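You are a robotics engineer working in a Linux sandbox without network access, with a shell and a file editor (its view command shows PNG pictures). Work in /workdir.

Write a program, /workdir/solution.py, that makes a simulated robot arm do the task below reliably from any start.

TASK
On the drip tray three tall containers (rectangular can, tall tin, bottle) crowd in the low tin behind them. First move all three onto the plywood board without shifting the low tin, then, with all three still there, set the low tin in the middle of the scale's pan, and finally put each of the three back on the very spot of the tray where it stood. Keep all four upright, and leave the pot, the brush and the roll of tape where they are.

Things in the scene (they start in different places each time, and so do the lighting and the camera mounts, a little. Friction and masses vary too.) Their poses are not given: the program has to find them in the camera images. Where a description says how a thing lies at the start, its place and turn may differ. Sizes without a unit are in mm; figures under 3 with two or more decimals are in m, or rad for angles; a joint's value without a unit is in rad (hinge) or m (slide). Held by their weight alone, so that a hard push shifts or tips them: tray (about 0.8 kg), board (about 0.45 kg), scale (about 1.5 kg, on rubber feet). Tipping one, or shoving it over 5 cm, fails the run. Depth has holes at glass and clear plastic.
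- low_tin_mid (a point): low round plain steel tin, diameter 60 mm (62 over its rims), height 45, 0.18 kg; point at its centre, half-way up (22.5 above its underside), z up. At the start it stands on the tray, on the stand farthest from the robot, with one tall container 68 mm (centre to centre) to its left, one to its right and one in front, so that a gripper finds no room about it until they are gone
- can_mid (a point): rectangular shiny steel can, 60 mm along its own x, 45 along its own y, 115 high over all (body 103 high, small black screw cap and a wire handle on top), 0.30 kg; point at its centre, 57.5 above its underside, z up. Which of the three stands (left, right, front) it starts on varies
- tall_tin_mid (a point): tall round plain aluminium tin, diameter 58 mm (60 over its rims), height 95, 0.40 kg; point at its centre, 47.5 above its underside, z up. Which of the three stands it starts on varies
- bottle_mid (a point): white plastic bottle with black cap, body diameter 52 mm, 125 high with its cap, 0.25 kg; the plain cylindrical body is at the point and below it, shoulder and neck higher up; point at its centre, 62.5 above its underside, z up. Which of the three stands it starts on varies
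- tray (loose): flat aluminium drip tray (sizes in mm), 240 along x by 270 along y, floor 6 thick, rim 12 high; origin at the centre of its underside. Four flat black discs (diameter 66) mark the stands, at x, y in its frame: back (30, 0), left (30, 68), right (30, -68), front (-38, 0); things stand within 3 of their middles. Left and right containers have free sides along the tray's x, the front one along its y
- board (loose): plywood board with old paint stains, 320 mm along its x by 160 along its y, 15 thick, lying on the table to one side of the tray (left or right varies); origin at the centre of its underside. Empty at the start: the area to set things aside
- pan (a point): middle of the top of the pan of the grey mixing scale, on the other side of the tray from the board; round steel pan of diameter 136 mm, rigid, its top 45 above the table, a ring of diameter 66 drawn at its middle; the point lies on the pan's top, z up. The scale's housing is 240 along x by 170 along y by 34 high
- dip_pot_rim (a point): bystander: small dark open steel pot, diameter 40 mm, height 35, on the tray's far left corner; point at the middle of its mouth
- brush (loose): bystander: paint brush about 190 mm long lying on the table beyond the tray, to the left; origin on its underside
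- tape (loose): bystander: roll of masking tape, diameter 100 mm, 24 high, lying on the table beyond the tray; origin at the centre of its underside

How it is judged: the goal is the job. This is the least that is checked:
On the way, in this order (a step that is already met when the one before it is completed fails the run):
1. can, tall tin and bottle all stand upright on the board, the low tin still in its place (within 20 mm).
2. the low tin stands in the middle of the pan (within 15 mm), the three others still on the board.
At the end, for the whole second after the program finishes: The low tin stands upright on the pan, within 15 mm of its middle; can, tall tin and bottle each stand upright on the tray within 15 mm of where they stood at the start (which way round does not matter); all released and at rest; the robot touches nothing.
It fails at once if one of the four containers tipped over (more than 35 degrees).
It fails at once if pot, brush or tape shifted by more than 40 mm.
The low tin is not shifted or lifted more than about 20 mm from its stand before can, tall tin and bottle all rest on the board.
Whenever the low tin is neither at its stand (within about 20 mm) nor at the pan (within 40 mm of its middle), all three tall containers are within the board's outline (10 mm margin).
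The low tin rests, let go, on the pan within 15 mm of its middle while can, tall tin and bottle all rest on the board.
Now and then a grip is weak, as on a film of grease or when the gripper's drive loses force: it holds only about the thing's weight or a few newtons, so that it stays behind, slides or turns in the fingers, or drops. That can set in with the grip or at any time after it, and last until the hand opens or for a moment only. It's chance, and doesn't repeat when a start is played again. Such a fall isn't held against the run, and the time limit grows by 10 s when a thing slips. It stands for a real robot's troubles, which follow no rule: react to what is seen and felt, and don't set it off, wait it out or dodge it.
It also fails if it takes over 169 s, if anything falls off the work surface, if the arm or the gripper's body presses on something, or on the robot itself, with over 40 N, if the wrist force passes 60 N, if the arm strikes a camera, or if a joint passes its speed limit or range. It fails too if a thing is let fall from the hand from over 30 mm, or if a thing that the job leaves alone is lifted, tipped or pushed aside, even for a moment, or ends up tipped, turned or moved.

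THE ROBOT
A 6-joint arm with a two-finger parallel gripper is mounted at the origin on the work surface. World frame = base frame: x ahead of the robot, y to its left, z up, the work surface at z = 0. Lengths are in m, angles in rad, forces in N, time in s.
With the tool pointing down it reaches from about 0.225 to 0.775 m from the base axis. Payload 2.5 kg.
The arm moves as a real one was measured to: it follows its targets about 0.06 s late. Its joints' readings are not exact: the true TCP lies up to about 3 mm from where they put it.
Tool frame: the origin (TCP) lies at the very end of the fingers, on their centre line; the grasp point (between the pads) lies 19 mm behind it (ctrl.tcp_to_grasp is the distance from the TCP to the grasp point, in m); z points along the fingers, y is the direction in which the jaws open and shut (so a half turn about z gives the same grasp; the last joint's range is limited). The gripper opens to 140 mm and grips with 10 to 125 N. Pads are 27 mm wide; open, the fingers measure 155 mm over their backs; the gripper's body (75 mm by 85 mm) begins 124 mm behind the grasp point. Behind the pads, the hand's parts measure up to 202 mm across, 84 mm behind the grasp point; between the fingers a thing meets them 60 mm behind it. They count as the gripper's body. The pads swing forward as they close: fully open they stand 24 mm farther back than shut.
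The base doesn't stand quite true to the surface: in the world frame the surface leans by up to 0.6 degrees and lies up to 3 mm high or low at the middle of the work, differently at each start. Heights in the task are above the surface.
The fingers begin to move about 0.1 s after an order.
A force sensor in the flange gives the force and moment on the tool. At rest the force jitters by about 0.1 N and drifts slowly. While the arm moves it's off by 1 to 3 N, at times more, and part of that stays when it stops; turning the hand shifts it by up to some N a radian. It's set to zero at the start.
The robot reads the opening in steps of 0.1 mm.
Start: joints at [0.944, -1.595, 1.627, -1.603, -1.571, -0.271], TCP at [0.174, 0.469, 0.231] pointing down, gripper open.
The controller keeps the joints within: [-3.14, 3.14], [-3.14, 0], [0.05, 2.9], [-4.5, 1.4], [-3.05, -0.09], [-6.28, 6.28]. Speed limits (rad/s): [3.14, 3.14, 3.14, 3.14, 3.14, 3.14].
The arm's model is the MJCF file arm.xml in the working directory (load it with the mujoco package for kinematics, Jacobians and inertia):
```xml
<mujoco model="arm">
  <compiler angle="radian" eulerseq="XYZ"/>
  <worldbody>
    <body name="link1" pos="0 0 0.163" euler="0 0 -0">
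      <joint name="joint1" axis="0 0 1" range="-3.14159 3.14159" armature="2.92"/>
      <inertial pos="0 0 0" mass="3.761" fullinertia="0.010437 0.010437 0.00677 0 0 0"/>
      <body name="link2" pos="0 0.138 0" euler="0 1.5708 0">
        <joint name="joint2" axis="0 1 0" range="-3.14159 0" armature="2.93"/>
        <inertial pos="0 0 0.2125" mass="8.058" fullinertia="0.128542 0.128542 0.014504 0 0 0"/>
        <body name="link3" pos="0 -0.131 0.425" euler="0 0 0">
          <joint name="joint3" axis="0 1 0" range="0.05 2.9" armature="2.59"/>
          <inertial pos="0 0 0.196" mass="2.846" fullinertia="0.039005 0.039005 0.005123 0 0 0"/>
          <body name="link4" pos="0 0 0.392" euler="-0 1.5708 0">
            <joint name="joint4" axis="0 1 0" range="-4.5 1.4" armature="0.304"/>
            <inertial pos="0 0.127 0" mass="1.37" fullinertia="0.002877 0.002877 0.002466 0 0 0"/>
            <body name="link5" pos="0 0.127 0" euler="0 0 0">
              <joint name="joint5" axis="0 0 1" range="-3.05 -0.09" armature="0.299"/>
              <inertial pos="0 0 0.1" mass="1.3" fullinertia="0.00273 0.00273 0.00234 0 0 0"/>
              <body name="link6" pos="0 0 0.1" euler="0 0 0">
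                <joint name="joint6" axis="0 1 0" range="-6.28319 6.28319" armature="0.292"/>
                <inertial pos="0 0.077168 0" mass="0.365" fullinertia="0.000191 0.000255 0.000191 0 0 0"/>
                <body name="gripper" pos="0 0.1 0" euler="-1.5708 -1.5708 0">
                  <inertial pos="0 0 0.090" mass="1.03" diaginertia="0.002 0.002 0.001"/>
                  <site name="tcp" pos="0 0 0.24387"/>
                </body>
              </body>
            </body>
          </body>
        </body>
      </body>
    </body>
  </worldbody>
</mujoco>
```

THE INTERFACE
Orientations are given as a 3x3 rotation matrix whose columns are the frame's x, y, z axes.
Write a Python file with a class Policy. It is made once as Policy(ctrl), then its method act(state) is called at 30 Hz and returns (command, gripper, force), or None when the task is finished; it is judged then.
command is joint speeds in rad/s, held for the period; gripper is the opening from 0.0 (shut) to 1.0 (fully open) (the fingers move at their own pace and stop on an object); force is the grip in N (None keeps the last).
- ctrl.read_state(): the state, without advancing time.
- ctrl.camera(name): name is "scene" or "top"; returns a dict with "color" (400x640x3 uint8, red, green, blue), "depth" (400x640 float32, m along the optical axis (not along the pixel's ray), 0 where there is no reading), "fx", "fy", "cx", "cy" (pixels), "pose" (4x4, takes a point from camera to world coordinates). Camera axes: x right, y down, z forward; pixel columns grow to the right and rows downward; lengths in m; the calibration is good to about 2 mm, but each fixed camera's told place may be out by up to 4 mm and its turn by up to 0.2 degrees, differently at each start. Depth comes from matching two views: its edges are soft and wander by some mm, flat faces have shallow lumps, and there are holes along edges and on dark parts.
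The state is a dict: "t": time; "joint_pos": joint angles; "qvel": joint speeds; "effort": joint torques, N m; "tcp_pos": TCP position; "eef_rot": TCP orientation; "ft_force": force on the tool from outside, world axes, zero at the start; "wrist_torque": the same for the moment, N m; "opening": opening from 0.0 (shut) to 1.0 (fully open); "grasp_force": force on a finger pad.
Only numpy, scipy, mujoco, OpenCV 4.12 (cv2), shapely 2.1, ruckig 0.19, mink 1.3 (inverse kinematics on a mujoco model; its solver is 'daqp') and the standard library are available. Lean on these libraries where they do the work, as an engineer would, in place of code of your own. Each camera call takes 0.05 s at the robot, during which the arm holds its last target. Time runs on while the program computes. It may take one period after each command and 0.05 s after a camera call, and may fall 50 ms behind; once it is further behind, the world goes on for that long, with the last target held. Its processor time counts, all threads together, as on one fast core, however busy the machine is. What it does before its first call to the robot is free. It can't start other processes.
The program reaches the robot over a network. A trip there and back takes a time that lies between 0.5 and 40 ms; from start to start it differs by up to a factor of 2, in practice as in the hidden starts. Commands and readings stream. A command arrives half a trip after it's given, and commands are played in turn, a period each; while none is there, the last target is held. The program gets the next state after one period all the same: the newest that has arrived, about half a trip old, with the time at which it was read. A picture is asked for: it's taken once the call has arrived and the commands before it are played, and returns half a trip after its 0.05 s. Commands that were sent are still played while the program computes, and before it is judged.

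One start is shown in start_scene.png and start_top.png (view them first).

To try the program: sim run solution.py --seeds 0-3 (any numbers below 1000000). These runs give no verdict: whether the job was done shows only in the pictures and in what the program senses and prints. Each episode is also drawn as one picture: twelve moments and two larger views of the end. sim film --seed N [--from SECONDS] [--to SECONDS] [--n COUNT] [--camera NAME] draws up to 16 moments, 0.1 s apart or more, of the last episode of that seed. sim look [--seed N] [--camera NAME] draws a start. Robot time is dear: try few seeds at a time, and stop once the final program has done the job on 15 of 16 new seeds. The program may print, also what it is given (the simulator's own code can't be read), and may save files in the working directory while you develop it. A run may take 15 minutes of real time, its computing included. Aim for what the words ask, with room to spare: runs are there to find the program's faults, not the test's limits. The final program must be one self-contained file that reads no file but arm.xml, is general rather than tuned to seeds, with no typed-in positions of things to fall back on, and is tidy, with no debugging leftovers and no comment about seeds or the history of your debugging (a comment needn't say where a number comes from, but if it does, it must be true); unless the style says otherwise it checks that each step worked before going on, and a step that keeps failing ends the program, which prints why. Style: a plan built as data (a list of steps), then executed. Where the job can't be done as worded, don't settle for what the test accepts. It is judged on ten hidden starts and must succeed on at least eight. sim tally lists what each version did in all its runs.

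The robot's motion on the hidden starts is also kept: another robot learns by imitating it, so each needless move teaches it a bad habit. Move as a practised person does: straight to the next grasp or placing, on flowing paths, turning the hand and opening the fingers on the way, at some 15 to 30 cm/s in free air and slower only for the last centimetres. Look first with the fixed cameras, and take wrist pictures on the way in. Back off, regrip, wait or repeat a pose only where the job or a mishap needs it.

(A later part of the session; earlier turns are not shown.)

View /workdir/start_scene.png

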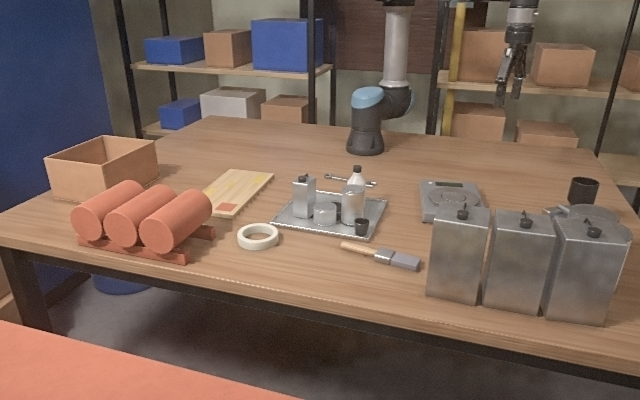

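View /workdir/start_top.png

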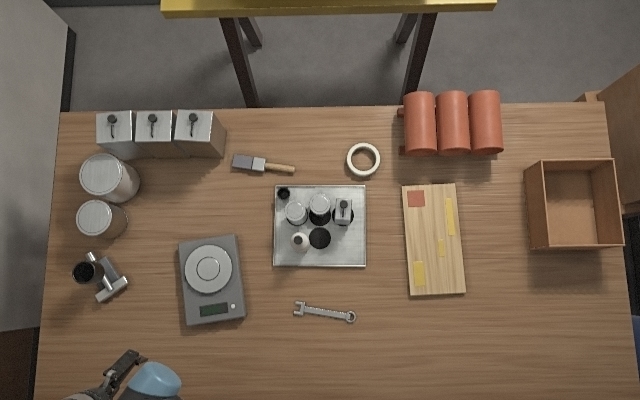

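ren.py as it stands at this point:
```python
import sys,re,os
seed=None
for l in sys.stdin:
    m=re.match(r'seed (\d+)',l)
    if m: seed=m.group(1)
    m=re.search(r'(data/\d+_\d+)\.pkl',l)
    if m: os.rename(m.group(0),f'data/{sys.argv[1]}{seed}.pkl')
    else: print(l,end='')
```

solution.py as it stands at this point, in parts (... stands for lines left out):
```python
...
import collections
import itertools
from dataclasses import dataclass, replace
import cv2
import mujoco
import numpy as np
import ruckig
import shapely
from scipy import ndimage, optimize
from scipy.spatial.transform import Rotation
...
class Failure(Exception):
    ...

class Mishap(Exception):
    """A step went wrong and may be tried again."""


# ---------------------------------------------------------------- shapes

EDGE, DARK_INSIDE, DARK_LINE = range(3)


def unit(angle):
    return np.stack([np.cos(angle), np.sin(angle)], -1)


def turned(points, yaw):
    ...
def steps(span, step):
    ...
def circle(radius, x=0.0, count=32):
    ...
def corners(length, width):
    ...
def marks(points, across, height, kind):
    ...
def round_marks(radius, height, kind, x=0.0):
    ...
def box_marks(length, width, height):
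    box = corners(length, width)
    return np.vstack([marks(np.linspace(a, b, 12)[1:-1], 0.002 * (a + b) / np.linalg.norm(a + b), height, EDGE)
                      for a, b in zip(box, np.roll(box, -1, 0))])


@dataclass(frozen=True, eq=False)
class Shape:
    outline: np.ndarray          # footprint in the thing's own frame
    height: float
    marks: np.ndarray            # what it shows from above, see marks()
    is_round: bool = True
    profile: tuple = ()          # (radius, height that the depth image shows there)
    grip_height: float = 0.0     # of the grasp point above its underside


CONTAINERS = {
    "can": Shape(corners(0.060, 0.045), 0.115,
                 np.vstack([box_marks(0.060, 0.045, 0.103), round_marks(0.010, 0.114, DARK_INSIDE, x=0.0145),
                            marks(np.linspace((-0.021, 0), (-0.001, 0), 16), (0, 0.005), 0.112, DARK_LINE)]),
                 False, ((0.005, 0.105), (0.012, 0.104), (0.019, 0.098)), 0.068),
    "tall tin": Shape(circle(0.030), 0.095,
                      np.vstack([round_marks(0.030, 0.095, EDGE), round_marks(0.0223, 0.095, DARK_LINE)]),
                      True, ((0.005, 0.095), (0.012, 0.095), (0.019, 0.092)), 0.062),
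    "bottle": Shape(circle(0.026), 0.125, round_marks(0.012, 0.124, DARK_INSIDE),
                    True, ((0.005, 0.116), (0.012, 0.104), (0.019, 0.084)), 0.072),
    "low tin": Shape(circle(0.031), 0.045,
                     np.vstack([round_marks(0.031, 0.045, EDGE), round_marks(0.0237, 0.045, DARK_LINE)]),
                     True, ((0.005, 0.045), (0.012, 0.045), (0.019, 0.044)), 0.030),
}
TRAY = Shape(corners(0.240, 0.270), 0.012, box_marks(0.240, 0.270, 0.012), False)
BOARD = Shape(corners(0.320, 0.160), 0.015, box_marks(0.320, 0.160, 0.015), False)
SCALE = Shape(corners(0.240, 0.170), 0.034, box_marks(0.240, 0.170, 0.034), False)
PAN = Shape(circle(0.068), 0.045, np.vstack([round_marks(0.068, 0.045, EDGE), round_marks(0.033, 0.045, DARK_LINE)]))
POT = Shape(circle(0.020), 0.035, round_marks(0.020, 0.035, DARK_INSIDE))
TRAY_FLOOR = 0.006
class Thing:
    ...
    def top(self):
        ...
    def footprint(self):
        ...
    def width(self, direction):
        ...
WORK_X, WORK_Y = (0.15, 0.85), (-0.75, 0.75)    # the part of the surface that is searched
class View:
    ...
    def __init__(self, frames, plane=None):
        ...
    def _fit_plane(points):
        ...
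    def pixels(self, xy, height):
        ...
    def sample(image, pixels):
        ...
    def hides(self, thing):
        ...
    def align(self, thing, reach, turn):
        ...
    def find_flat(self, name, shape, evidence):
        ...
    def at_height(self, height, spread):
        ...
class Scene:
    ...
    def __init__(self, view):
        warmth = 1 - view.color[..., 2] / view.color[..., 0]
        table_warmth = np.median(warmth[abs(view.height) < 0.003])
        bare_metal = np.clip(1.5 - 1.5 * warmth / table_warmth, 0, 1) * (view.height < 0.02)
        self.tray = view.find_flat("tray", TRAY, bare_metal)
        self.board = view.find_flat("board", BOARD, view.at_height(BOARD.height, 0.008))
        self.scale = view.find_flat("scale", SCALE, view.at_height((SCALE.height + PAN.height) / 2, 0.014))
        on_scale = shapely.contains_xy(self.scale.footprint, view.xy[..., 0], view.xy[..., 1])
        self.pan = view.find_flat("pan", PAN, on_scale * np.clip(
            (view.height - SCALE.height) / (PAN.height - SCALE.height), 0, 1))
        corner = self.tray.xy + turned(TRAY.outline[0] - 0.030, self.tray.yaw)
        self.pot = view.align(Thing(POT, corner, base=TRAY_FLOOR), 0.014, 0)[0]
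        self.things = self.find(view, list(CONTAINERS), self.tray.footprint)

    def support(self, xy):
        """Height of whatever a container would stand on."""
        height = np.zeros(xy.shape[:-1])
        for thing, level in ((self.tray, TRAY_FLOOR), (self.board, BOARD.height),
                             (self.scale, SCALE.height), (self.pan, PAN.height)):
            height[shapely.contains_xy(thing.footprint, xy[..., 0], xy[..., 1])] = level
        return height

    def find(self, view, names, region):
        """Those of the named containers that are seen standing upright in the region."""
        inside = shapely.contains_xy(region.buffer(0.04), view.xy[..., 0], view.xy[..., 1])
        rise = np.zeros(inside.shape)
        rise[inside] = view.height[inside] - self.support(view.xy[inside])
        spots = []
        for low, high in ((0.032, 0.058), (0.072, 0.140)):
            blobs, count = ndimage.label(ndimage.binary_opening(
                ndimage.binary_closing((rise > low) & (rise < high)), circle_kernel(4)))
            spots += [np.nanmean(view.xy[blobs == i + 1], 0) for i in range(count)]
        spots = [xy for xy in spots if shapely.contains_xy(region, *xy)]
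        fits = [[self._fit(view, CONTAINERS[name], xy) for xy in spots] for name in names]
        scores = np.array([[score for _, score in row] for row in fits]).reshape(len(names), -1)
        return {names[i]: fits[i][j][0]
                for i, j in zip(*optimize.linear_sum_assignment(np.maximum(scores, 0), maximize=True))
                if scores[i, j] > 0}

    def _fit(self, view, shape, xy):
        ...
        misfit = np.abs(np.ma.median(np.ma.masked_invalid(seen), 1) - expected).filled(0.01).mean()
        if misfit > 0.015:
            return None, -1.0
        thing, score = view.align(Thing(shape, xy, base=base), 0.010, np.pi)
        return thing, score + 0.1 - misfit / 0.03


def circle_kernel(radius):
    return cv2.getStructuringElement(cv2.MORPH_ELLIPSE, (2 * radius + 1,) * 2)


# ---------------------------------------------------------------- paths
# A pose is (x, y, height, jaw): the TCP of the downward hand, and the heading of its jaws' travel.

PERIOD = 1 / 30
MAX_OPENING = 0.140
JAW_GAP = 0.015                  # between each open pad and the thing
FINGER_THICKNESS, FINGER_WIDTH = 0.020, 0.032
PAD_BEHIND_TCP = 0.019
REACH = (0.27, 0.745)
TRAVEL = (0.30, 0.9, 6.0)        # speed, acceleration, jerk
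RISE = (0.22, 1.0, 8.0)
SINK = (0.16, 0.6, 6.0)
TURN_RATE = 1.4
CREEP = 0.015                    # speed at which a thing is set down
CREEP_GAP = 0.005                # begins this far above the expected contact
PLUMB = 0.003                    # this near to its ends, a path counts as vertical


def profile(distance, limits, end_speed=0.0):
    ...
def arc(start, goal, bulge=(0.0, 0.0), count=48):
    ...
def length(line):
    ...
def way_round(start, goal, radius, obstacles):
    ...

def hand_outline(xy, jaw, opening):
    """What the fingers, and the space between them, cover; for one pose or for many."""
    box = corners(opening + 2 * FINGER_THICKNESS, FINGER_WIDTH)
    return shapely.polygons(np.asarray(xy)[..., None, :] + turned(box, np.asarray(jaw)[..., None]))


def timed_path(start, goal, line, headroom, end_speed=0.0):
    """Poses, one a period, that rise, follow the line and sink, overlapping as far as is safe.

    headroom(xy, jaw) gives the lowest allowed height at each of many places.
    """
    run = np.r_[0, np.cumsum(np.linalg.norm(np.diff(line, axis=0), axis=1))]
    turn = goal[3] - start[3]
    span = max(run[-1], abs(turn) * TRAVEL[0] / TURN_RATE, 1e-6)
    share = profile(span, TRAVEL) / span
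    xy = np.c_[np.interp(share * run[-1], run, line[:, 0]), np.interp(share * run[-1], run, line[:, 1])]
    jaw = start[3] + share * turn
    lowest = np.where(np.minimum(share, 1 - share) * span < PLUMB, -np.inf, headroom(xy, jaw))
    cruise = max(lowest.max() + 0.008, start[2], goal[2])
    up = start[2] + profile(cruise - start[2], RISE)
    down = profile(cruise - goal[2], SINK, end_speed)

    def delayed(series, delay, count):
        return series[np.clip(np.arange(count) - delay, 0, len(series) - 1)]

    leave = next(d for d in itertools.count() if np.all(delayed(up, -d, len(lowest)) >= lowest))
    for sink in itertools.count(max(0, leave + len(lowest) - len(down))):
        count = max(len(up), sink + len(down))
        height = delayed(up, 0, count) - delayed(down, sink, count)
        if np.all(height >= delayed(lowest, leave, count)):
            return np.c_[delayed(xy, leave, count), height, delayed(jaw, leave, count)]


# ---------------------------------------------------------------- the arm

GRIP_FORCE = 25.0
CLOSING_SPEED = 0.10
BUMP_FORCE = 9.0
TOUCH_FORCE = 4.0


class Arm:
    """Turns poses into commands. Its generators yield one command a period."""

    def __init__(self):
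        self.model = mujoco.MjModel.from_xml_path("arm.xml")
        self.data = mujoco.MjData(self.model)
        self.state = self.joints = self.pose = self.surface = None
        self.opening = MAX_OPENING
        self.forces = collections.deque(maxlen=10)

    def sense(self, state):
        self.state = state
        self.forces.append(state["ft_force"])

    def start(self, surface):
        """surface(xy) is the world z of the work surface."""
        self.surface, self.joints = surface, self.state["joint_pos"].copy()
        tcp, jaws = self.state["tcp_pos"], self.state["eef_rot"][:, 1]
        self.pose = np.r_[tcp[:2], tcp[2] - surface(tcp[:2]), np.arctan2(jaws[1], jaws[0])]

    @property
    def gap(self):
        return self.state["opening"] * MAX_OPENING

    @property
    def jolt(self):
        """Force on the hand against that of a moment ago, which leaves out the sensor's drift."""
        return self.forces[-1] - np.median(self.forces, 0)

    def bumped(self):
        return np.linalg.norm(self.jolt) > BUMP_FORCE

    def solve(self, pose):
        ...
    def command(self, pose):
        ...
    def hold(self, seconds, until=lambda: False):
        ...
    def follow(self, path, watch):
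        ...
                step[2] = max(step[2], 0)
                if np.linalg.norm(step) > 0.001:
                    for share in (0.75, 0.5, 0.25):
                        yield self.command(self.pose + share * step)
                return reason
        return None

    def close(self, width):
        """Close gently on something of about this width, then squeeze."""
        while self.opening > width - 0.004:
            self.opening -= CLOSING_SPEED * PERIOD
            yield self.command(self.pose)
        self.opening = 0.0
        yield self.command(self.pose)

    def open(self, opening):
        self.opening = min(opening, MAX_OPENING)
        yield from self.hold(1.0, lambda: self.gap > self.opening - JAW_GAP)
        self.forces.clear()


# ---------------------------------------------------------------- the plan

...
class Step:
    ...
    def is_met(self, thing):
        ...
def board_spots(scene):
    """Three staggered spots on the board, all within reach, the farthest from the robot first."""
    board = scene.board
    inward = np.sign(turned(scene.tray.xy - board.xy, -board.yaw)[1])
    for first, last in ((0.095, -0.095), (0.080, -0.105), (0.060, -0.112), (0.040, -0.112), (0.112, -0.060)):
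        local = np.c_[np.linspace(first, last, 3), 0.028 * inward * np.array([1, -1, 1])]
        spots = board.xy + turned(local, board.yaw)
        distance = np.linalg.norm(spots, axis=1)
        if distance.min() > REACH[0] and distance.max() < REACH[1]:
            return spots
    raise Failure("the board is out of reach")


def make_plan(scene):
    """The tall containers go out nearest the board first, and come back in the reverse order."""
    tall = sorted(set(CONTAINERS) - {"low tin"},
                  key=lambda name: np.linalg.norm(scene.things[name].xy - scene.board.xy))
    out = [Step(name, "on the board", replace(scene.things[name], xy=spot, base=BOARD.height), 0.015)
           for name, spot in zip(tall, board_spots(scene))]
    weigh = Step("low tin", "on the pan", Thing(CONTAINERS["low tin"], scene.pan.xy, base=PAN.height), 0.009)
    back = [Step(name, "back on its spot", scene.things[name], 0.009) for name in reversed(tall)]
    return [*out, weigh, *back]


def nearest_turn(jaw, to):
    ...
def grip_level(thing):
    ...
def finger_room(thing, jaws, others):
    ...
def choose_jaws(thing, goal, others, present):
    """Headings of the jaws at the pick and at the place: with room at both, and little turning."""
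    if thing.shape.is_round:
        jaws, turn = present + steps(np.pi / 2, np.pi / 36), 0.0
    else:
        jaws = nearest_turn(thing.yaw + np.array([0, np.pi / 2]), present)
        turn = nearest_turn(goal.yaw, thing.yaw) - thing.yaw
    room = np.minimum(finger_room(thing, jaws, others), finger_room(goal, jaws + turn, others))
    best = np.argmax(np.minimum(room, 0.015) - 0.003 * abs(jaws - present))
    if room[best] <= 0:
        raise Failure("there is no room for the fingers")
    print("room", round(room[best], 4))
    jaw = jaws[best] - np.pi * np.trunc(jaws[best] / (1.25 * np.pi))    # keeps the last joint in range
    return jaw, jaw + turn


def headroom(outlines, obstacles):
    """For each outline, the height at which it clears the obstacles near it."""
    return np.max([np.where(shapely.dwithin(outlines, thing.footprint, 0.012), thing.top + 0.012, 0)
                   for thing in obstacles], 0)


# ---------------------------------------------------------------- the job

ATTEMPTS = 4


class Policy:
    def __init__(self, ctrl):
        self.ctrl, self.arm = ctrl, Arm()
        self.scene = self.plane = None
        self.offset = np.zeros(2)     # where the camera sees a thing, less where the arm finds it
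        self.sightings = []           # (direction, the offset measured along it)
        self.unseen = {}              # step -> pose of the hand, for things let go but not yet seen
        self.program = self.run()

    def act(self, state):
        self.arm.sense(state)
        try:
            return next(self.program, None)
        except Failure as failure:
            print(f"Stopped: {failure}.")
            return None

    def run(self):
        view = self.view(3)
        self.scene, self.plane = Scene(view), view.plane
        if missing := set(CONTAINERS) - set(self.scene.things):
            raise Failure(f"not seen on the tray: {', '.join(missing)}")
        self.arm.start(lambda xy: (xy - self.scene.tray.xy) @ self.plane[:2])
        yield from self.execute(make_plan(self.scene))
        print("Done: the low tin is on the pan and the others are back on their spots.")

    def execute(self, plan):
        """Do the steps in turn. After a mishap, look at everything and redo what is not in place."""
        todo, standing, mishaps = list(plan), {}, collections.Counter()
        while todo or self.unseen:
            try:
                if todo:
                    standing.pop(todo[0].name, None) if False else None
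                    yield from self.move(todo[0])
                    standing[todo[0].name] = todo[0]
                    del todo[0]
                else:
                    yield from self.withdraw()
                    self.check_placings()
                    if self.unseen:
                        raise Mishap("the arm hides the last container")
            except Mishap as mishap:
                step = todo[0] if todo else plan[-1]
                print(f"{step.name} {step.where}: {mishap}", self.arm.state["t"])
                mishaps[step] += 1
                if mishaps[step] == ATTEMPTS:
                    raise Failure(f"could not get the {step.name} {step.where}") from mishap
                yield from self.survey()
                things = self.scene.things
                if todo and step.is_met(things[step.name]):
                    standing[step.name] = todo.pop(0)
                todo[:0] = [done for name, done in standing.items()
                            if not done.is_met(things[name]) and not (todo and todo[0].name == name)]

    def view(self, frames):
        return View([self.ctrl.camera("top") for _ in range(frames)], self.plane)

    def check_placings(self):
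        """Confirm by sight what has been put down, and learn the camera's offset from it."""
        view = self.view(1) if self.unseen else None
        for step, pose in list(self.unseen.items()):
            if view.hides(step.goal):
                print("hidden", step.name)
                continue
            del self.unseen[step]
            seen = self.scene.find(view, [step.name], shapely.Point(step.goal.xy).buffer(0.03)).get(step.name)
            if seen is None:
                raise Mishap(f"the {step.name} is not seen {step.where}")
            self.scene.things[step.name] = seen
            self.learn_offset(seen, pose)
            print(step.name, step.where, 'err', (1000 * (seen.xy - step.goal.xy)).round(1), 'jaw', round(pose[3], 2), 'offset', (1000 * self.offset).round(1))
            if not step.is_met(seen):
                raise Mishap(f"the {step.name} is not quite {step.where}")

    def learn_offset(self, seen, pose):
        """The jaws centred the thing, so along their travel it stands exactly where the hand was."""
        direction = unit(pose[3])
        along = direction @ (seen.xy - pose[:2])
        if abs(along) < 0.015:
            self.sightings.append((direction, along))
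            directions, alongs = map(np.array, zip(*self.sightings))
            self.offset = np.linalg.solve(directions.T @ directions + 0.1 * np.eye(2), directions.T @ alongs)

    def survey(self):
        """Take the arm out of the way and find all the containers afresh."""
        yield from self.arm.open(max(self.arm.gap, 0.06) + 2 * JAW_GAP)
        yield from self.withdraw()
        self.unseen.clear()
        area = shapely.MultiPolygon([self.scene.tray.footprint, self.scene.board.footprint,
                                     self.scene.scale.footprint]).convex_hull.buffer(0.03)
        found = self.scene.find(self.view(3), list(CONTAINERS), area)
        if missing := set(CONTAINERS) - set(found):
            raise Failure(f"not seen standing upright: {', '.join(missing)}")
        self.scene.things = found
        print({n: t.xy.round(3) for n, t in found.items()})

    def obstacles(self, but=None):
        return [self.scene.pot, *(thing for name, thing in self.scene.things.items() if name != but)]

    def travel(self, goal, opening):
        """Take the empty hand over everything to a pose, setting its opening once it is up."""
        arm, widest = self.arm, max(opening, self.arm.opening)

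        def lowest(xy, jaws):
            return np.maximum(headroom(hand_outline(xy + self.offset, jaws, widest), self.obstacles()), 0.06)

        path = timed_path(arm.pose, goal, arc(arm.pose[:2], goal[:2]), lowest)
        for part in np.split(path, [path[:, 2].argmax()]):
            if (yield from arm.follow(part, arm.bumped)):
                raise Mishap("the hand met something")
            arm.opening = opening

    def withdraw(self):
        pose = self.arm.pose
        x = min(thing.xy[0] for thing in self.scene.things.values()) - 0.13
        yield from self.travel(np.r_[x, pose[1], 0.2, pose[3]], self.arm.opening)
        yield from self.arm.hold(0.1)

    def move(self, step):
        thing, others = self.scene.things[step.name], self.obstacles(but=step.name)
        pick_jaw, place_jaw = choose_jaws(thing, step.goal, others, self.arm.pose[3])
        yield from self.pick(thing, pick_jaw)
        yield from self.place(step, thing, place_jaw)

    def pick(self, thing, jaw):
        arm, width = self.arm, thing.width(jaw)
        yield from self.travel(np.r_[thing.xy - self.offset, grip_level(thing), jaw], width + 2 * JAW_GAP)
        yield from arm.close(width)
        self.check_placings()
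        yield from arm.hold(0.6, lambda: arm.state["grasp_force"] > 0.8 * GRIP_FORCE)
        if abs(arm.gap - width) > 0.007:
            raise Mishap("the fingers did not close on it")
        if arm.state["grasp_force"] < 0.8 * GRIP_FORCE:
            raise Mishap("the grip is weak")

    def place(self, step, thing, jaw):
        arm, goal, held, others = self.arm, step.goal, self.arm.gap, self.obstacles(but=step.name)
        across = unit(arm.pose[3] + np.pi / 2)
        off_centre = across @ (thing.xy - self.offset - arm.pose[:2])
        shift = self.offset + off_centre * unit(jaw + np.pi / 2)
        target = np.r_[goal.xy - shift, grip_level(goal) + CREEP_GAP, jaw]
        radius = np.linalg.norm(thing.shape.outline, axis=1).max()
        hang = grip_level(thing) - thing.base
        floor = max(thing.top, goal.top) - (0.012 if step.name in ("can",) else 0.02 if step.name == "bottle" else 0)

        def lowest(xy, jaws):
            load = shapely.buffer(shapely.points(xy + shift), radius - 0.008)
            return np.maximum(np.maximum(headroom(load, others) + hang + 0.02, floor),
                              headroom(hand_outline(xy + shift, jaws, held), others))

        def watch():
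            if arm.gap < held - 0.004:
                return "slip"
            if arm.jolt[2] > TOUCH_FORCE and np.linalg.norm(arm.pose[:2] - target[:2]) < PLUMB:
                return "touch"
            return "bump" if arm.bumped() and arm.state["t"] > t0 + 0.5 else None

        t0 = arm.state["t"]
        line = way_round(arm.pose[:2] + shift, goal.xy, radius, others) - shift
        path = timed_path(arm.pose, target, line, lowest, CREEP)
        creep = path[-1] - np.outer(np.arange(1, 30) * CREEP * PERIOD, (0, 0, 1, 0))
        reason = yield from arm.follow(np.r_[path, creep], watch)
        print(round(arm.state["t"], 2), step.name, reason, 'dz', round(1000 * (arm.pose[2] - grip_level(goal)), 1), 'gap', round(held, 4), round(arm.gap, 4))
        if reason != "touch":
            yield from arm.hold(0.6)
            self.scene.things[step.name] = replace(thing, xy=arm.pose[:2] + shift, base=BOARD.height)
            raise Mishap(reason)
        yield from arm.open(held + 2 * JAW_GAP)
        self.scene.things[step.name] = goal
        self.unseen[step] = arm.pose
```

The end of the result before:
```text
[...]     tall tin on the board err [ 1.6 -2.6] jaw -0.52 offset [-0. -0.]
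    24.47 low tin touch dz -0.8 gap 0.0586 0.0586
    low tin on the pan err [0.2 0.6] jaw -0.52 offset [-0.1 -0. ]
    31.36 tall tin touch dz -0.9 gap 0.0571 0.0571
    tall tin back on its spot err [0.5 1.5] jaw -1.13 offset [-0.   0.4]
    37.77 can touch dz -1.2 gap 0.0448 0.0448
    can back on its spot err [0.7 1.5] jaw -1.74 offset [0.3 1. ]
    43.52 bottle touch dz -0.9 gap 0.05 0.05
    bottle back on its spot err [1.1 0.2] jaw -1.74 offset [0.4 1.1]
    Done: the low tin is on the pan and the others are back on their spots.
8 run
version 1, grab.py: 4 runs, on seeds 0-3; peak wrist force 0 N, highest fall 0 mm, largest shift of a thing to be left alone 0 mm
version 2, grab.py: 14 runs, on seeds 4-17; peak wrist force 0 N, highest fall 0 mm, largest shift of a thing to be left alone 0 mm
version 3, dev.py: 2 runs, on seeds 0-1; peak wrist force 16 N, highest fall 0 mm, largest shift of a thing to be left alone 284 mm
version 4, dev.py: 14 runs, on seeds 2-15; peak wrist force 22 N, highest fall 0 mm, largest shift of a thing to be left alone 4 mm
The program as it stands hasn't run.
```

```bash
cd /workdir; cat > scan.py <<'E'
import pickle,sys,numpy as np
for s in sys.argv[1:]:
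    L=pickle.load(open(f'data/r{s}.pkl','rb'))['log'];L=[l for l in L if l['pose'] is not None and l['cmd'] is not None]
    g=lambda k:np.array([l[k] for l in L]);t=g('t');F=g('ft_force');gf=g('grasp_force');op=np.array([l['cmd'][1] for l in L]);P=g('pose');q=g('joint_pos')
    held=np.array([i>8 and (op[i-8:i+1]==0).all() for i in range(len(L))])
    J=np.array([F[i]-np.median(F[max(0,i-9):i+1],0) for i in range(len(L))]);J[:,2]=J[:,2].clip(0)
    mv=np.r_[0,np.linalg.norm(np.diff(P[:,:3],axis=0),axis=1)]*30>.03
    print(s,'min grip %.1f'%gf[held].min(),'jolt %.1f'%np.linalg.norm(J[mv],axis=1).max(),'z jolt held %.1f'%J[mv&held,2].max(),'q6',q[:,5].min().round(2),q[:,5].max().round(2),'q6-q1+jaw',(q[-1,5]-q[-1,0]+P[-1,3]).round(2),'drift',abs(q[-1]-L[-1]['q']).max().round(4),'rmax',np.hypot(*P[:,:2].T).max().round(3),'maxdt',np.diff(t)[1:].max().round(2), 'gaps in motion',int(((np.diff(t)>.06)&mv[1:])[1:].sum()))
E
python scan.py $(seq 1 15)
```

```text
1 min grip 24.9 jolt 5.0 z jolt held 2.9 q6 -1.15 1.87 q6-q1+jaw -1.57 drift 0.0003 rmax 0.733 maxdt 0.09 gaps in motion 0
2 min grip 25.1 jolt 3.7 z jolt held 3.4 q6 -2.19 -0.07 q6-q1+jaw -1.57 drift 0.0004 rmax 0.678 maxdt 0.09 gaps in motion 0
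3 min grip 25.1 jolt 3.8 z jolt held 3.3 q6 -2.98 -0.27 q6-q1+jaw -1.57 drift 0.0003 rmax 0.699 maxdt 0.09 gaps in motion 0
4 min grip 25.1 jolt 3.5 z jolt held 3.2 q6 -2.39 -0.01 q6-q1+jaw -1.57 drift 0.0003 rmax 0.716 maxdt 0.13 gaps in motion 0
5 min grip 23.9 jolt 4.0 z jolt held 2.7 q6 -1.03 2.43 q6-q1+jaw -1.57 drift 0.0003 rmax 0.723 maxdt 0.09 gaps in motion 0
6 min grip 25.1 jolt 3.3 z jolt held 2.7 q6 -2.72 -0.27 q6-q1+jaw -1.57 drift 0.0003 rmax 0.73 maxdt 0.09 gaps in motion 0
7 min grip 25.1 jolt 4.0 z jolt held 3.2 q6 -2.18 -0.27 q6-q1+jaw -1.57 drift 0.0003 rmax 0.743 maxdt 0.09 gaps in motion 0
8 min grip 25.1 jolt 3.7 z jolt held 3.1 q6 -2.48 -0.27 q6-q1+jaw -1.57 drift 0.0003 rmax 0.663 maxdt 0.09 gaps in motion 0
9 min grip 24.1 jolt 3.4 z jolt held 3.0 q6 -2.24 -0.27 q6-q1+jaw -1.57 drift 0.0002 rmax 0.69 maxdt 0.09 gaps in motion 0
10 min grip 24.5 jolt 4.2 z jolt held 4.0 q6 -1.82 0.41 q6-q1+jaw -1.57 drift 0.0003 rmax 0.683 maxdt 0.09 gaps in motion 0
11 min grip 25.2 jolt 3.6 z jolt held 3.2 q6 -2.27 -0.27 q6-q1+jaw -1.57 drift 0.0003 rmax 0.734 maxdt 0.09 gaps in motion 0
12 min grip 25.0 jolt 3.5 z jolt held 3.2 q6 -2.09 -0.27 q6-q1+jaw -1.57 drift 0.0003 rmax 0.666 maxdt 0.13 gaps in motion 0
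13 min grip 25.0 jolt 4.0 z jolt held 3.5 q6 -2.2 -0.27 q6-q1+jaw -1.57 drift 0.0003 rmax 0.666 maxdt 0.09 gaps in motion 0
14 min grip 25.1 jolt 4.1 z jolt held 3.7 q6 -2.24 -0.27 q6-q1+jaw -1.57 drift 0.0003 rmax 0.701 maxdt 0.09 gaps in motion 0
15 min grip 24.7 jolt 4.2 z jolt held 3.2 q6 -1.81 0.18 q6-q1+jaw -1.57 drift 0.0003 rmax 0.696 maxdt 0.09 gaps in motion 0
```

```bash
cd /workdir; python - <<'E'
s=open('p1.py').read()
s=s.replace('''        self.things = self.find(view, list(CONTAINERS), self.tray.footprint)
''','''        self.things = self.find(view, list(CONTAINERS), self.tray.footprint)
        tall = view.xy[view.height > 0.06]
        self.clutter = tall[~shapely.contains_xy(self.tray.footprint, *tall.T)]
''')
s=s.replace('''    def find(self, view, names''','''    def flat_spot(self, xy, radius, others):
        """The nearest place where a thing of this radius can stand, clear of edges and of the others."""
        spots = xy + np.stack(np.meshgrid(*[steps(0.12, 0.008)] * 2), -1).reshape(-1, 2)
        flat = np.ptp(self.support(spots[:, None] + circle(radius + 0.010, count=12)), axis=1) == 0
        crowd = shapely.union_all([other.footprint for other in others])
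        free = ~shapely.dwithin(shapely.points(spots), crowd, radius + 0.004)
        return spots[np.argmin(np.linalg.norm(spots - xy, axis=1) + ~(flat & free))]

    def find(self, view, names''')
s=s.replace('''

def circle_kernel(radius):
    return cv2.getStructuringElement(cv2.MORPH_ELLIPSE, (2 * radius + 1,) * 2)
''','')
s=s.replace('''        spots = []
''','''        spots, core = [], cv2.getStructuringElement(cv2.MORPH_ELLIPSE, (9, 9))
''').replace('circle_kernel(4)','core')
s=s.replace('''    grip_height: float = 0.0     # of the grasp point above its underside
''','''    grip_height: float = 0.0     # of the grasp point above its underside

    @property
    def radius(self):
        return np.linalg.norm(self.outline, axis=1).max()
''')
s=s.replace('EDGE, DARK_INSIDE, DARK_LINE = range(3)','EDGE, DARK_INSIDE, DARK_LINE = range(3)    # kinds of mark')
open('p1.py','w').write(s)

s=open('p2.py').read()
s=s.replace('''TRAVEL = (0.30, 0.9, 6.0)        # speed, acceleration, jerk
RISE = (0.22, 1.0, 8.0)
SINK = (0.16, 0.6, 6.0)
''','''TRAVEL = (0.29, 0.9, 6.0)        # speed, acceleration, jerk
CARRY = (0.25, 0.8, 6.0)
RISE = (0.20, 1.0, 8.0)
SINK = (0.15, 0.6, 6.0)
''')
s=s.replace('def timed_path(start, goal, line, headroom, end_speed=0.0):','def timed_path(start, goal, line, lowest_at, limits, end_speed=0.0):')
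s=s.replace('headroom(xy, jaw) gives','lowest_at(xy, jaw) gives').replace('-np.inf, headroom(xy, jaw))','-np.inf, lowest_at(xy, jaw))')
s=s.replace('abs(turn) * TRAVEL[0] / TURN_RATE','abs(turn) * limits[0] / TURN_RATE').replace('profile(span, TRAVEL)','profile(span, limits)')
s=s.replace('''GRIP_FORCE = 25.0
CLOSING_SPEED = 0.10
BUMP_FORCE = 9.0
TOUCH_FORCE = 4.0
''','''GRIP_FORCE = 18.0                # ample for the weights, yet a thing slides before the wrist is overloaded
CLOSING_SPEED = 0.10
BUMP_FORCE = 9.0
TOUCH_FORCE = 4.0                # while creeping; twice the weight of the lightest container
''').replace("; twice the weight of the lightest container","")
s=s.replace('''    @property
    def jolt(self):
        """Force on the hand against that of a moment ago, which leaves out the sensor's drift."""
        return self.forces[-1] - np.median(self.forces, 0)

    def bumped(self):
        return np.linalg.norm(self.jolt) > BUMP_FORCE
''','''    @property
    def recent_force(self):
        """What a contact is measured against, since the sensor drifts as the hand turns."""
        return np.median(self.forces, 0)

    def bumped(self):
        """Whether something pushes the hand up or sideways."""
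        x, y, z = self.forces[-1] - self.recent_force
        return np.linalg.norm([x, y, max(z, 0)]) > BUMP_FORCE

    def grips_firmly(self):
        return self.state["grasp_force"] > 0.7 * GRIP_FORCE
''')
s=s.replace('''    def close(self, width):''','''    def creep_down(self, level, free_force):
        """Sink slowly until the load is borne from below, or the level is reached."""
        while self.forces[-1][2] < free_force[2] + TOUCH_FORCE and self.pose[2] > level:
            yield self.command(self.pose - (0, 0, CREEP * PERIOD, 0))

    def close(self, width):''')
s=s.replace('''    def open(self, opening):
        self.opening = min(opening, MAX_OPENING)
''','''    def release(self):
        self.opening = min(self.gap + 2 * JAW_GAP, MAX_OPENING)
''')
a=s.index('    for first, last in');b=s.index('def make_plan')
s=s[:a]+'''    ends = ((0.095, -0.095), (0.080, -0.105), (0.060, -0.112), (0.040, -0.112), (0.112, -0.060))
    layouts = [board.xy + turned(np.c_[np.linspace(far, near, 3), 0.028 * inward * np.array([1, -1, 1])], board.yaw)
               for far, near in ends]
    layouts = [spots for spots in layouts if all(REACH[0] < np.linalg.norm(xy) < REACH[1] for xy in spots)]
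    if not layouts:
        raise Failure("the board is out of reach")
    return max(layouts, key=lambda spots: np.linalg.norm(scene.clutter - spots[:, None], axis=-1).min(initial=0.12))


'''+s[b:]
s=s.replace('''    print("room", round(room[best], 4))
    jaw = jaws[best] - np.pi * np.trunc(jaws[best] / (1.25 * np.pi))    # keeps the last joint in range
''','''    jaw = jaws[best] - np.pi * np.trunc((jaws[best] + np.pi / 2) / 3.5)    # keeps the last joint in range
''')
s=s[:s.index('# ---------------------------------------------------------------- the job')]+'''# ---------------------------------------------------------------- the job

ATTEMPTS = 4


class Policy:
    def __init__(self, ctrl):
        self.ctrl, self.arm = ctrl, Arm()
        self.scene = self.plane = None
        self.offset = np.zeros(2)     # where the camera sees a thing, less where the arm finds it
        self.sightings = []           # (direction, the offset measured along it)
        self.unseen = {}              # name -> (step, pose of the hand), for things let go but not yet seen
        self.program = self.run()

    def act(self, state):
        self.arm.sense(state)
        try:
            return next(self.program, None)
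        except Failure as failure:
            print(f"Stopped: {failure}.")
            return None

    def run(self):
        view = self.view(frames=3)
        self.scene, self.plane = Scene(view), view.plane
        if missing := set(CONTAINERS) - set(self.scene.things):
            raise Failure(f"not seen on the tray: {', '.join(sorted(missing))}")
        # The camera gives the surface's lean; its level is known better from the base than from the camera.
        self.arm.start(lambda xy: (xy - self.scene.tray.xy) @ self.plane[:2])
        yield from self.execute(make_plan(self.scene))
        print("Done: the low tin is on the pan and the others are back on their spots.")

    def execute(self, plan):
        """Do the steps in turn. After a mishap, look at everything and redo what is not in place."""
        todo, latest, mishaps = list(plan), {}, collections.Counter()
        while todo:
            step = todo.pop(0)
            latest.pop(step.name, None)
            latest[step.name] = step
            try:
                yield from self.move(step)
                if not todo:
                    yield from self.withdraw([self.scene.things[name] for name in self.unseen])
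                    self.check_placings()
                    if self.unseen:
                        raise Mishap("the arm hides the result")
            except Mishap as mishap:
                print(f"Mishap while getting the {step.name} {step.where}: {mishap}.")
                mishaps[step] += 1
                yield from self.survey()
                todo[:0] = [s for s in latest.values() if s not in todo and not s.is_met(self.scene.things[s.name])]
                if todo and mishaps[step] >= ATTEMPTS:
                    raise Failure(f"could not get the {step.name} {step.where}: {mishap}") from mishap

    # -- looking

    def view(self, frames):
        return View([self.ctrl.camera("top") for _ in range(frames)], self.plane)

    def check_placings(self):
        """Confirm by sight what has been put down; what the arm hides waits for the next look."""
        view = self.view(frames=1) if self.unseen else None
        for name, (step, pose) in list(self.unseen.items()):
            if view.hides(step.goal):
                continue
            del self.unseen[name]
            seen = self.scene.find(view, [name], shapely.Point(step.goal.xy).buffer(0.03)).get(name)
            if seen is None:
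                raise Mishap(f"the {name} is not seen {step.where}")
            self.scene.things[name] = seen
            self.learn_offset(seen, pose)
            print(f"The {name} stands {step.where}, {1000 * np.linalg.norm(seen.xy - step.goal.xy):.0f} mm off.")
            if not step.is_met(seen):
                raise Mishap(f"the {name} is too far from its goal")

    def learn_offset(self, seen, pose):
        """The jaws centred the thing, so along their travel it stands exactly where the hand was."""
        direction = unit(pose[3])
        along = direction @ (seen.xy - pose[:2])
        if abs(along) < 0.015:
            self.sightings.append((direction, along))
            directions, alongs = map(np.array, zip(*self.sightings))
            self.offset = np.linalg.solve(directions.T @ directions + 0.1 * np.eye(2), directions.T @ alongs)

    def survey(self):
        """Take the arm out of the way and find all the containers afresh."""
        scene = self.scene
        yield from self.withdraw(scene.things.values(), clearance=0.165)
        self.unseen.clear()
        area = shapely.union_all([scene.tray.footprint, scene.board.footprint, scene.scale.footprint])
        scene.things = scene.find(self.view(frames=3), list(CONTAINERS), area.convex_hull.buffer(0.05))
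        if missing := set(CONTAINERS) - set(scene.things):
            raise Failure(f"not seen standing upright: {', '.join(sorted(missing))}")

    # -- moving

    def obstacles(self, but=None):
        return [self.scene.pot, *(thing for name, thing in self.scene.things.items() if name != but)]

    def travel(self, goal, opening, clearance=0.06):
        """Take the empty hand over everything to a pose, setting its opening once it is up."""
        arm, widest = self.arm, max(opening, self.arm.opening)

        def lowest_at(xy, jaws):
            return np.maximum(headroom(hand_outline(xy + self.offset, jaws, widest), self.obstacles()), clearance)

        path = timed_path(arm.pose, goal, arc(arm.pose[:2], goal[:2]), lowest_at, TRAVEL)
        for part in np.split(path, [path[:, 2].argmax()]):
            if (yield from arm.follow(part, arm.bumped)):
                return False
            arm.opening = opening
        return True

    def withdraw(self, things, clearance=0.06):
        """Draw the hand up and towards the base until the camera has a view of the things."""
        arm, middle = self.arm, self.scene.tray.xy[1]
        x = max(min(thing.xy[0] for thing in things) - 0.14, REACH[0])
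        y = np.clip(arm.pose[1], middle - 0.1, middle + 0.1)
        if not (yield from self.travel(np.r_[x, y, 0.18, arm.pose[3]], arm.opening, clearance)):
            raise Failure("the hand met something while drawing back")
        yield from arm.hold(0.1)

    def move(self, step):
        thing, others = self.scene.things[step.name], self.obstacles(but=step.name)
        pick_jaw, place_jaw = choose_jaws(thing, step.goal, others, self.arm.pose[3])
        yield from self.pick(thing, pick_jaw)
        yield from self.place(thing, step.goal, place_jaw, others)
        self.scene.things[step.name] = step.goal
        self.unseen[step.name] = (step, self.arm.pose)

    def pick(self, thing, jaw):
        """Grip the thing firmly. The last placing is looked at while the fingers squeeze."""
        arm, width = self.arm, thing.width(jaw)
        if not (yield from self.travel(np.r_[thing.xy - self.offset, grip_level(thing), jaw], width + 2 * JAW_GAP)):
            raise Mishap("the hand met something")
        for _ in range(ATTEMPTS):
            yield from arm.close(width)
            try:
                self.check_placings()
                yield from arm.hold(0.6, arm.grips_firmly)
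                if abs(arm.gap - width) > 0.007:
                    raise Mishap("the fingers did not close on it")
            except Mishap:
                yield from arm.release()
                raise
            if arm.grips_firmly():
                return
            print("The grip is weak: gripping again.")
            yield from arm.release()
        raise Mishap("the grip stays weak")

    def place(self, thing, goal, jaw, others):
        """Carry the thing to its goal and let go; if it slips on the way, save what can be saved."""
        arm, held = self.arm, self.arm.gap
        off_centre = unit(arm.pose[3] + np.pi / 2) @ (thing.xy - self.offset - arm.pose[:2])
        shift = self.offset + off_centre * unit(jaw + np.pi / 2)    # from the hand to the thing as seen
        hang, radius = grip_level(thing) - thing.base, thing.shape.radius
        # At this height a thing that stays behind or drops is out of the fingers, and is not dragged over.
        free_level = max(thing.top, goal.top) - 0.006

        def lowest_at(xy, jaws):
            load = shapely.buffer(shapely.points(xy + shift), radius - 0.008)
            hand = hand_outline(xy + shift, jaws, held)
            return np.maximum(np.maximum(headroom(load, others) + hang + 0.02, headroom(hand, others)), free_level)

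        def slipping():
            return abs(arm.gap - held) > 0.004 or not arm.grips_firmly()

        line = way_round(arm.pose[:2] + shift, goal.xy, radius, others) - shift
        trouble = yield from self.set_down(line, grip_level(goal), jaw, lowest_at, slipping)
        if not trouble:
            return
        yield from arm.hold(0.2)
        if arm.gap > 0.008:
            spot = self.scene.flat_spot(arm.pose[:2] + shift, radius, others)
            level, height = self.scene.support(spot) + hang, arm.pose[2]
            yield from self.set_down(arc(arm.pose[:2], spot - shift), level, arm.pose[3],
                                     lambda xy, jaws: height - 0.008, lambda: arm.gap < 0.008)
        if arm.opening == 0 and arm.gap > 0.008:
            raise Failure(f"{trouble} and cannot be set down")
        raise Mishap(trouble)

    def set_down(self, line, level, jaw, lowest_at, slipping):
        """Carry the load along the line, stand it down and let go. Returns what stopped that, if anything.

        level is the height of the TCP at which the load should touch; it touches sooner if it has slid.
        """
        arm = self.arm

        def watch():
            if np.linalg.norm(arm.pose[:2] - line[-1]) < PLUMB and arm.bumped():
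                return "contact"
            if slipping() and (arm.pose[2] > level + 0.012 or np.linalg.norm(arm.pose[:2] - line[-1]) > PLUMB):
                return "it slipped in the fingers"
            return "it met something on the way" if arm.bumped() else None

        path = timed_path(arm.pose, np.r_[line[-1], level + CREEP_GAP, jaw], line, lowest_at, CARRY, CREEP)
        free_force = None
        for part in np.split(path, [len(path) - 1]):
            reason = yield from arm.follow(part, watch)
            free_force = arm.recent_force
            if reason:
                break
        if reason not in (None, "contact"):
            return reason
        yield from arm.creep_down(level - 0.007, free_force)
        yield from arm.release()
        return None
'''
# simpler follow in set_down
s=s.replace('''        free_force = None
        for part in np.split(path, [len(path) - 1]):
            reason = yield from arm.follow(part, watch)
            free_force = arm.recent_force
            if reason:
                break
        if reason not in (None, "contact"):
            return reason
        yield from arm.creep_down(level - 0.007, free_force)
''','''        reason = yield from arm.follow(path, watch)
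        if reason not in (None, "contact"):
            return reason
        free_force = arm.recent_force
        if reason:
            yield from arm.hold(0.2)
        yield from arm.creep_down(level - 0.007, free_force)
''')
s=s.replace('''        """Take the empty hand over everything to a pose, setting its opening once it is up."""''','''        """Take the empty hand over everything to a pose, setting its opening once it is up.

        Returns whether it got there.
        """''')
open('p2.py','w').write(s)
E
cat > inject.py <<'E'


_Q = Policy
class Policy(_Q):
    """Development only: fault injection. FAULTS maps the number of the carry to a fault."""
    n = 0; k = None; fault = None
    def pick(s, thing, jaw):
        s.n += 1; s.fault = FAULTS.get(s.n)
        if s.fault and s.fault[0] == 'high':
            thing = replace(thing, base=thing.base + s.fault[1])
        yield from super().pick(thing, jaw)
        s.k = 0
    def set_down(s, *a):
        r = yield from super().set_down(*a)
        print('   t %.1f set_down' % s.arm.state['t'], r, 'dz %.1f' % (1000 * (s.arm.pose[2] - a[1])), 'gap %.1f' % (1000 * s.arm.gap))
        return r
    def act(s, st):
        r = super().act(st)
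        if r is not None and s.k is not None:
            s.k += 1
            if s.fault and s.fault[0] == 'open' and s.fault[1] <= s.k < s.fault[1] + s.fault[2]:
                if s.k == s.fault[1]: s.g = st['opening'] + 0.004 / 0.14; print('   inject at', st['t'])
                r = (r[0], s.g, r[2])
        return r
E
cat > gi.sh <<'E'
cat p1.py p2.py > solution.py; (cat solution.py logw.py; echo "FAULTS=$2"; cat inject.py) > devfault.py; sim run devfault.py --seeds $1 | python ren.py r
E
bash gi.sh 0-1 "{1:('open',1,14),3:('high',.02),4:('high',.02),6:('open',2,14),8:('high',.022)}"
```

```text
seed 0: ran (57.87 s, 0.73 s of it while the program computed)
  peaks (forces smoothed over 0.04 s; joint_speed as a share of its limit): {'wrist_N': 55.19, 'joint_speed': 0.37}
  printed:
       inject at 4.1333
       t 4.3 set_down it slipped in the fingers dz -7.7 gap 60.9
       t 5.1 set_down None dz 3.5 gap 79.6
    Mishap while getting the tall tin on the board: it slipped in the fingers.
       t 12.2 set_down None dz -0.7 gap 79.8
    The tall tin stands on the board, 5 mm off.
       t 17.9 set_down None dz 11.4 gap 67.0
    The can stands on the board, 5 mm off.
       t 24.4 set_down None dz 13.1 gap 71.2
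    The bottle stands on the board, 2 mm off.
       t 30.1 set_down None dz 0.0 gap 81.3
    The low tin stands on the pan, 2 mm off.
       inject at 34.0917
       t 34.3 set_down it slipped in the fingers dz 14.9 gap 54.7
       t 35.1 set_down None dz 4.6 gap 72.9
    Mishap while getting the bottle back on its spot: it slipped in the fingers.
       t 43.1 set_down None dz -0.4 gap 72.9
    The bottle stands back on its spot, 1 mm off.
       t 49.4 set_down None dz 15.1 gap 81.9
    The can stands back on its spot, 1 mm off.
       t 55.0 set_down None dz -0.4 gap 79.8
    The tall tin stands back on its spot, 0 mm off.
    Done: the low tin is on the pan and the others are back on their spots.
seed 1: ran (56.23 s, 0.78 s of it while the program computed)
  peaks (forces smoothed over 0.04 s; joint_speed as a share of its limit): {'wrist_N': 49.33, 'joint_speed': 0.52}
  printed:
       inject at 3.925
       t 4.1 set_down it slipped in the fingers dz -7.7 gap 54.2
       t 4.9 set_down None dz 3.5 gap 72.8
    Mishap while getting the bottle on the board: it slipped in the fingers.
       t 12.0 set_down None dz -0.8 gap 73.1
    The bottle stands on the board, 3 mm off.
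       t 17.3 set_down None dz 10.7 gap 79.3
    The tall tin stands on the board, 7 mm off.
       t 23.4 set_down None dz 11.4 gap 81.8
    The can stands on the board, 3 mm off.
       t 29.2 set_down None dz 1.0 gap 81.3
    The low tin stands on the pan, 2 mm off.
       inject at 33.2
       t 33.4 set_down it slipped in the fingers dz 14.9 gap 64.4
       t 34.2 set_down None dz 4.6 gap 82.8
    Mishap while getting the can back on its spot: it slipped in the fingers.
       t 42.2 set_down None dz 1.0 gap 67.7
    The can stands back on its spot, 2 mm off.
       t 47.8 set_down None dz 15.9 gap 79.3
    The tall tin stands back on its spot, 1 mm off.
       t 53.2 set_down None dz 0.1 gap 72.6
    The bottle stands back on its spot, 1 mm off.
    Done: the low tin is on the pan and the others are back on their spots.
seed 0 drawn, picture: /workdir/pics/film_36_0.png
seed 1 drawn, picture: /workdir/pics/film_36_1.png
2 run
```

```bash
cd /workdir; python - <<'E'
import pickle,numpy as np
np.set_printoptions(precision=1,suppress=True)
for s in (0,1):
    L=pickle.load(open(f'data/r{s}.pkl','rb'))['log'][1:]
    F=np.array([l['ft_force'] for l in L]);i=F[:,2].argmax()
    for l in L[i-8:i+12]: print(round(l['t'],2),l['ft_force'],round(l['tcp_pos'][2]*1000,1),round(l['pose'][2]*1000,1),round(l['grasp_force'],1),round(l['opening']*140,1))
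    print([ (round(L[j]['t'],1),round(F[j,2])) for j in range(5,len(F)-5) if F[j,2]>20 and F[j,2]==F[j-5:j+5,2].max()])
E
```

```text
23.86 [ 5.3 -2.1 -2.1] 113.6 98.3 17.8 48.7
23.89 [ 5.  -2.5 -2.4] 108.6 93.3 17.8 48.7
23.93 [ 5.6 -3.4 -2.6] 103.5 88.7 17.8 48.7
23.96 [ 6.3 -2.6 -2.8] 98.6 84.6 17.8 48.7
23.99 [ 4.7 -2.7 -2.8] 93.8 81.1 17.8 48.7
24.02 [-2.5 -3.7 29.5] 89.3 81.1 24.6 48.7
24.06 [-5.9 -4.1 55.9] 87.0 81.1 31.6 48.9
24.09 [-7.3 -2.2 54.6] 85.8 81.1 33.6 48.9
24.12 [-7.5 -3.2 57.3] 85.6 81.1 34.6 48.9
24.16 [-7.3 -3.  54.5] 85.7 81.1 34.3 48.9
24.19 [-7.  -3.1 52.2] 85.7 81.1 34.2 48.9
24.23 [-6.5 -3.  51.9] 85.7 81.1 34.1 48.9
24.26 [-6.5 -3.2 50.8] 85.7 81.1 34.1 48.9
24.29 [-6.5 -3.2 50.7] 85.7 81.1 34.1 48.9
24.32 [-6.5 -3.1 51. ] 85.8 81.1 34.1 48.9
24.36 [ 4.7 -2.6 -0.8] 85.0 81.1 0.0 54.8
24.39 [ 4.1 -2.5 -0.6] 83.9 81.1 0.0 62.9
24.43 [ 4.7 -2.8  0.4] 83.3 81.1 0.0 71.2
24.46 [ 4.5 -2.9  0.1] 83.1 81.2 0.0 77.7
24.49 [ 4.8 -2.5  0.1] 83.0 81.5 0.0 78.7
[(17.6, 40), (24.1, 57), (34.8, 23), (49.1, 32)]
22.82 [ 2.5  3.2 -2.6] 111.8 96.3 18.6 59.4
22.86 [ 3.   3.6 -2.2] 106.8 91.3 18.6 59.4
22.89 [ 2.9  3.3 -3.4] 101.7 86.5 18.6 59.4
22.93 [ 2.4  3.  -2.7] 96.7 82.2 18.6 59.4
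22.96 [ 2.4  3.1 -2.6] 91.9 78.4 18.6 59.4
22.99 [ 2.9  2.8 -3.2] 87.2 75.4 18.6 59.4
23.02 [-8.2 -1.3 44.9] 83.3 75.4 23.2 59.4
23.06 [-10.9  -2.5  49.4] 81.7 75.4 25.3 59.4
23.09 [-10.9  -2.1  51.8] 80.9 75.4 26.6 59.4
23.12 [-8.8 -2.  48.3] 80.9 75.4 26.8 59.4
23.16 [-8.3 -2.2 46.3] 80.9 75.4 26.9 59.4
23.19 [-8.1 -1.8 44.4] 80.9 75.4 26.8 59.4
23.23 [-7.8 -1.6 43.8] 81.0 75.4 26.7 59.4
23.26 [-7.5 -1.6 43.4] 80.9 75.4 26.7 59.4
23.29 [-7.6 -1.6 43.5] 81.0 75.4 26.7 59.4
23.32 [-8.  -1.6 43.2] 80.9 75.4 26.7 59.4
23.36 [ 1.6  2.4 -0.3] 80.1 75.4 0.0 65.4
23.39 [ 1.8  2.4 -0.6] 78.7 75.4 0.0 73.5
23.43 [ 2.2  2.9 -0.1] 78.1 75.4 0.0 81.8
23.46 [2.1 3.  0.2] 77.8 75.4 0.0 88.3
[(16.9, 48), (23.1, 52), (47.4, 47)]
```

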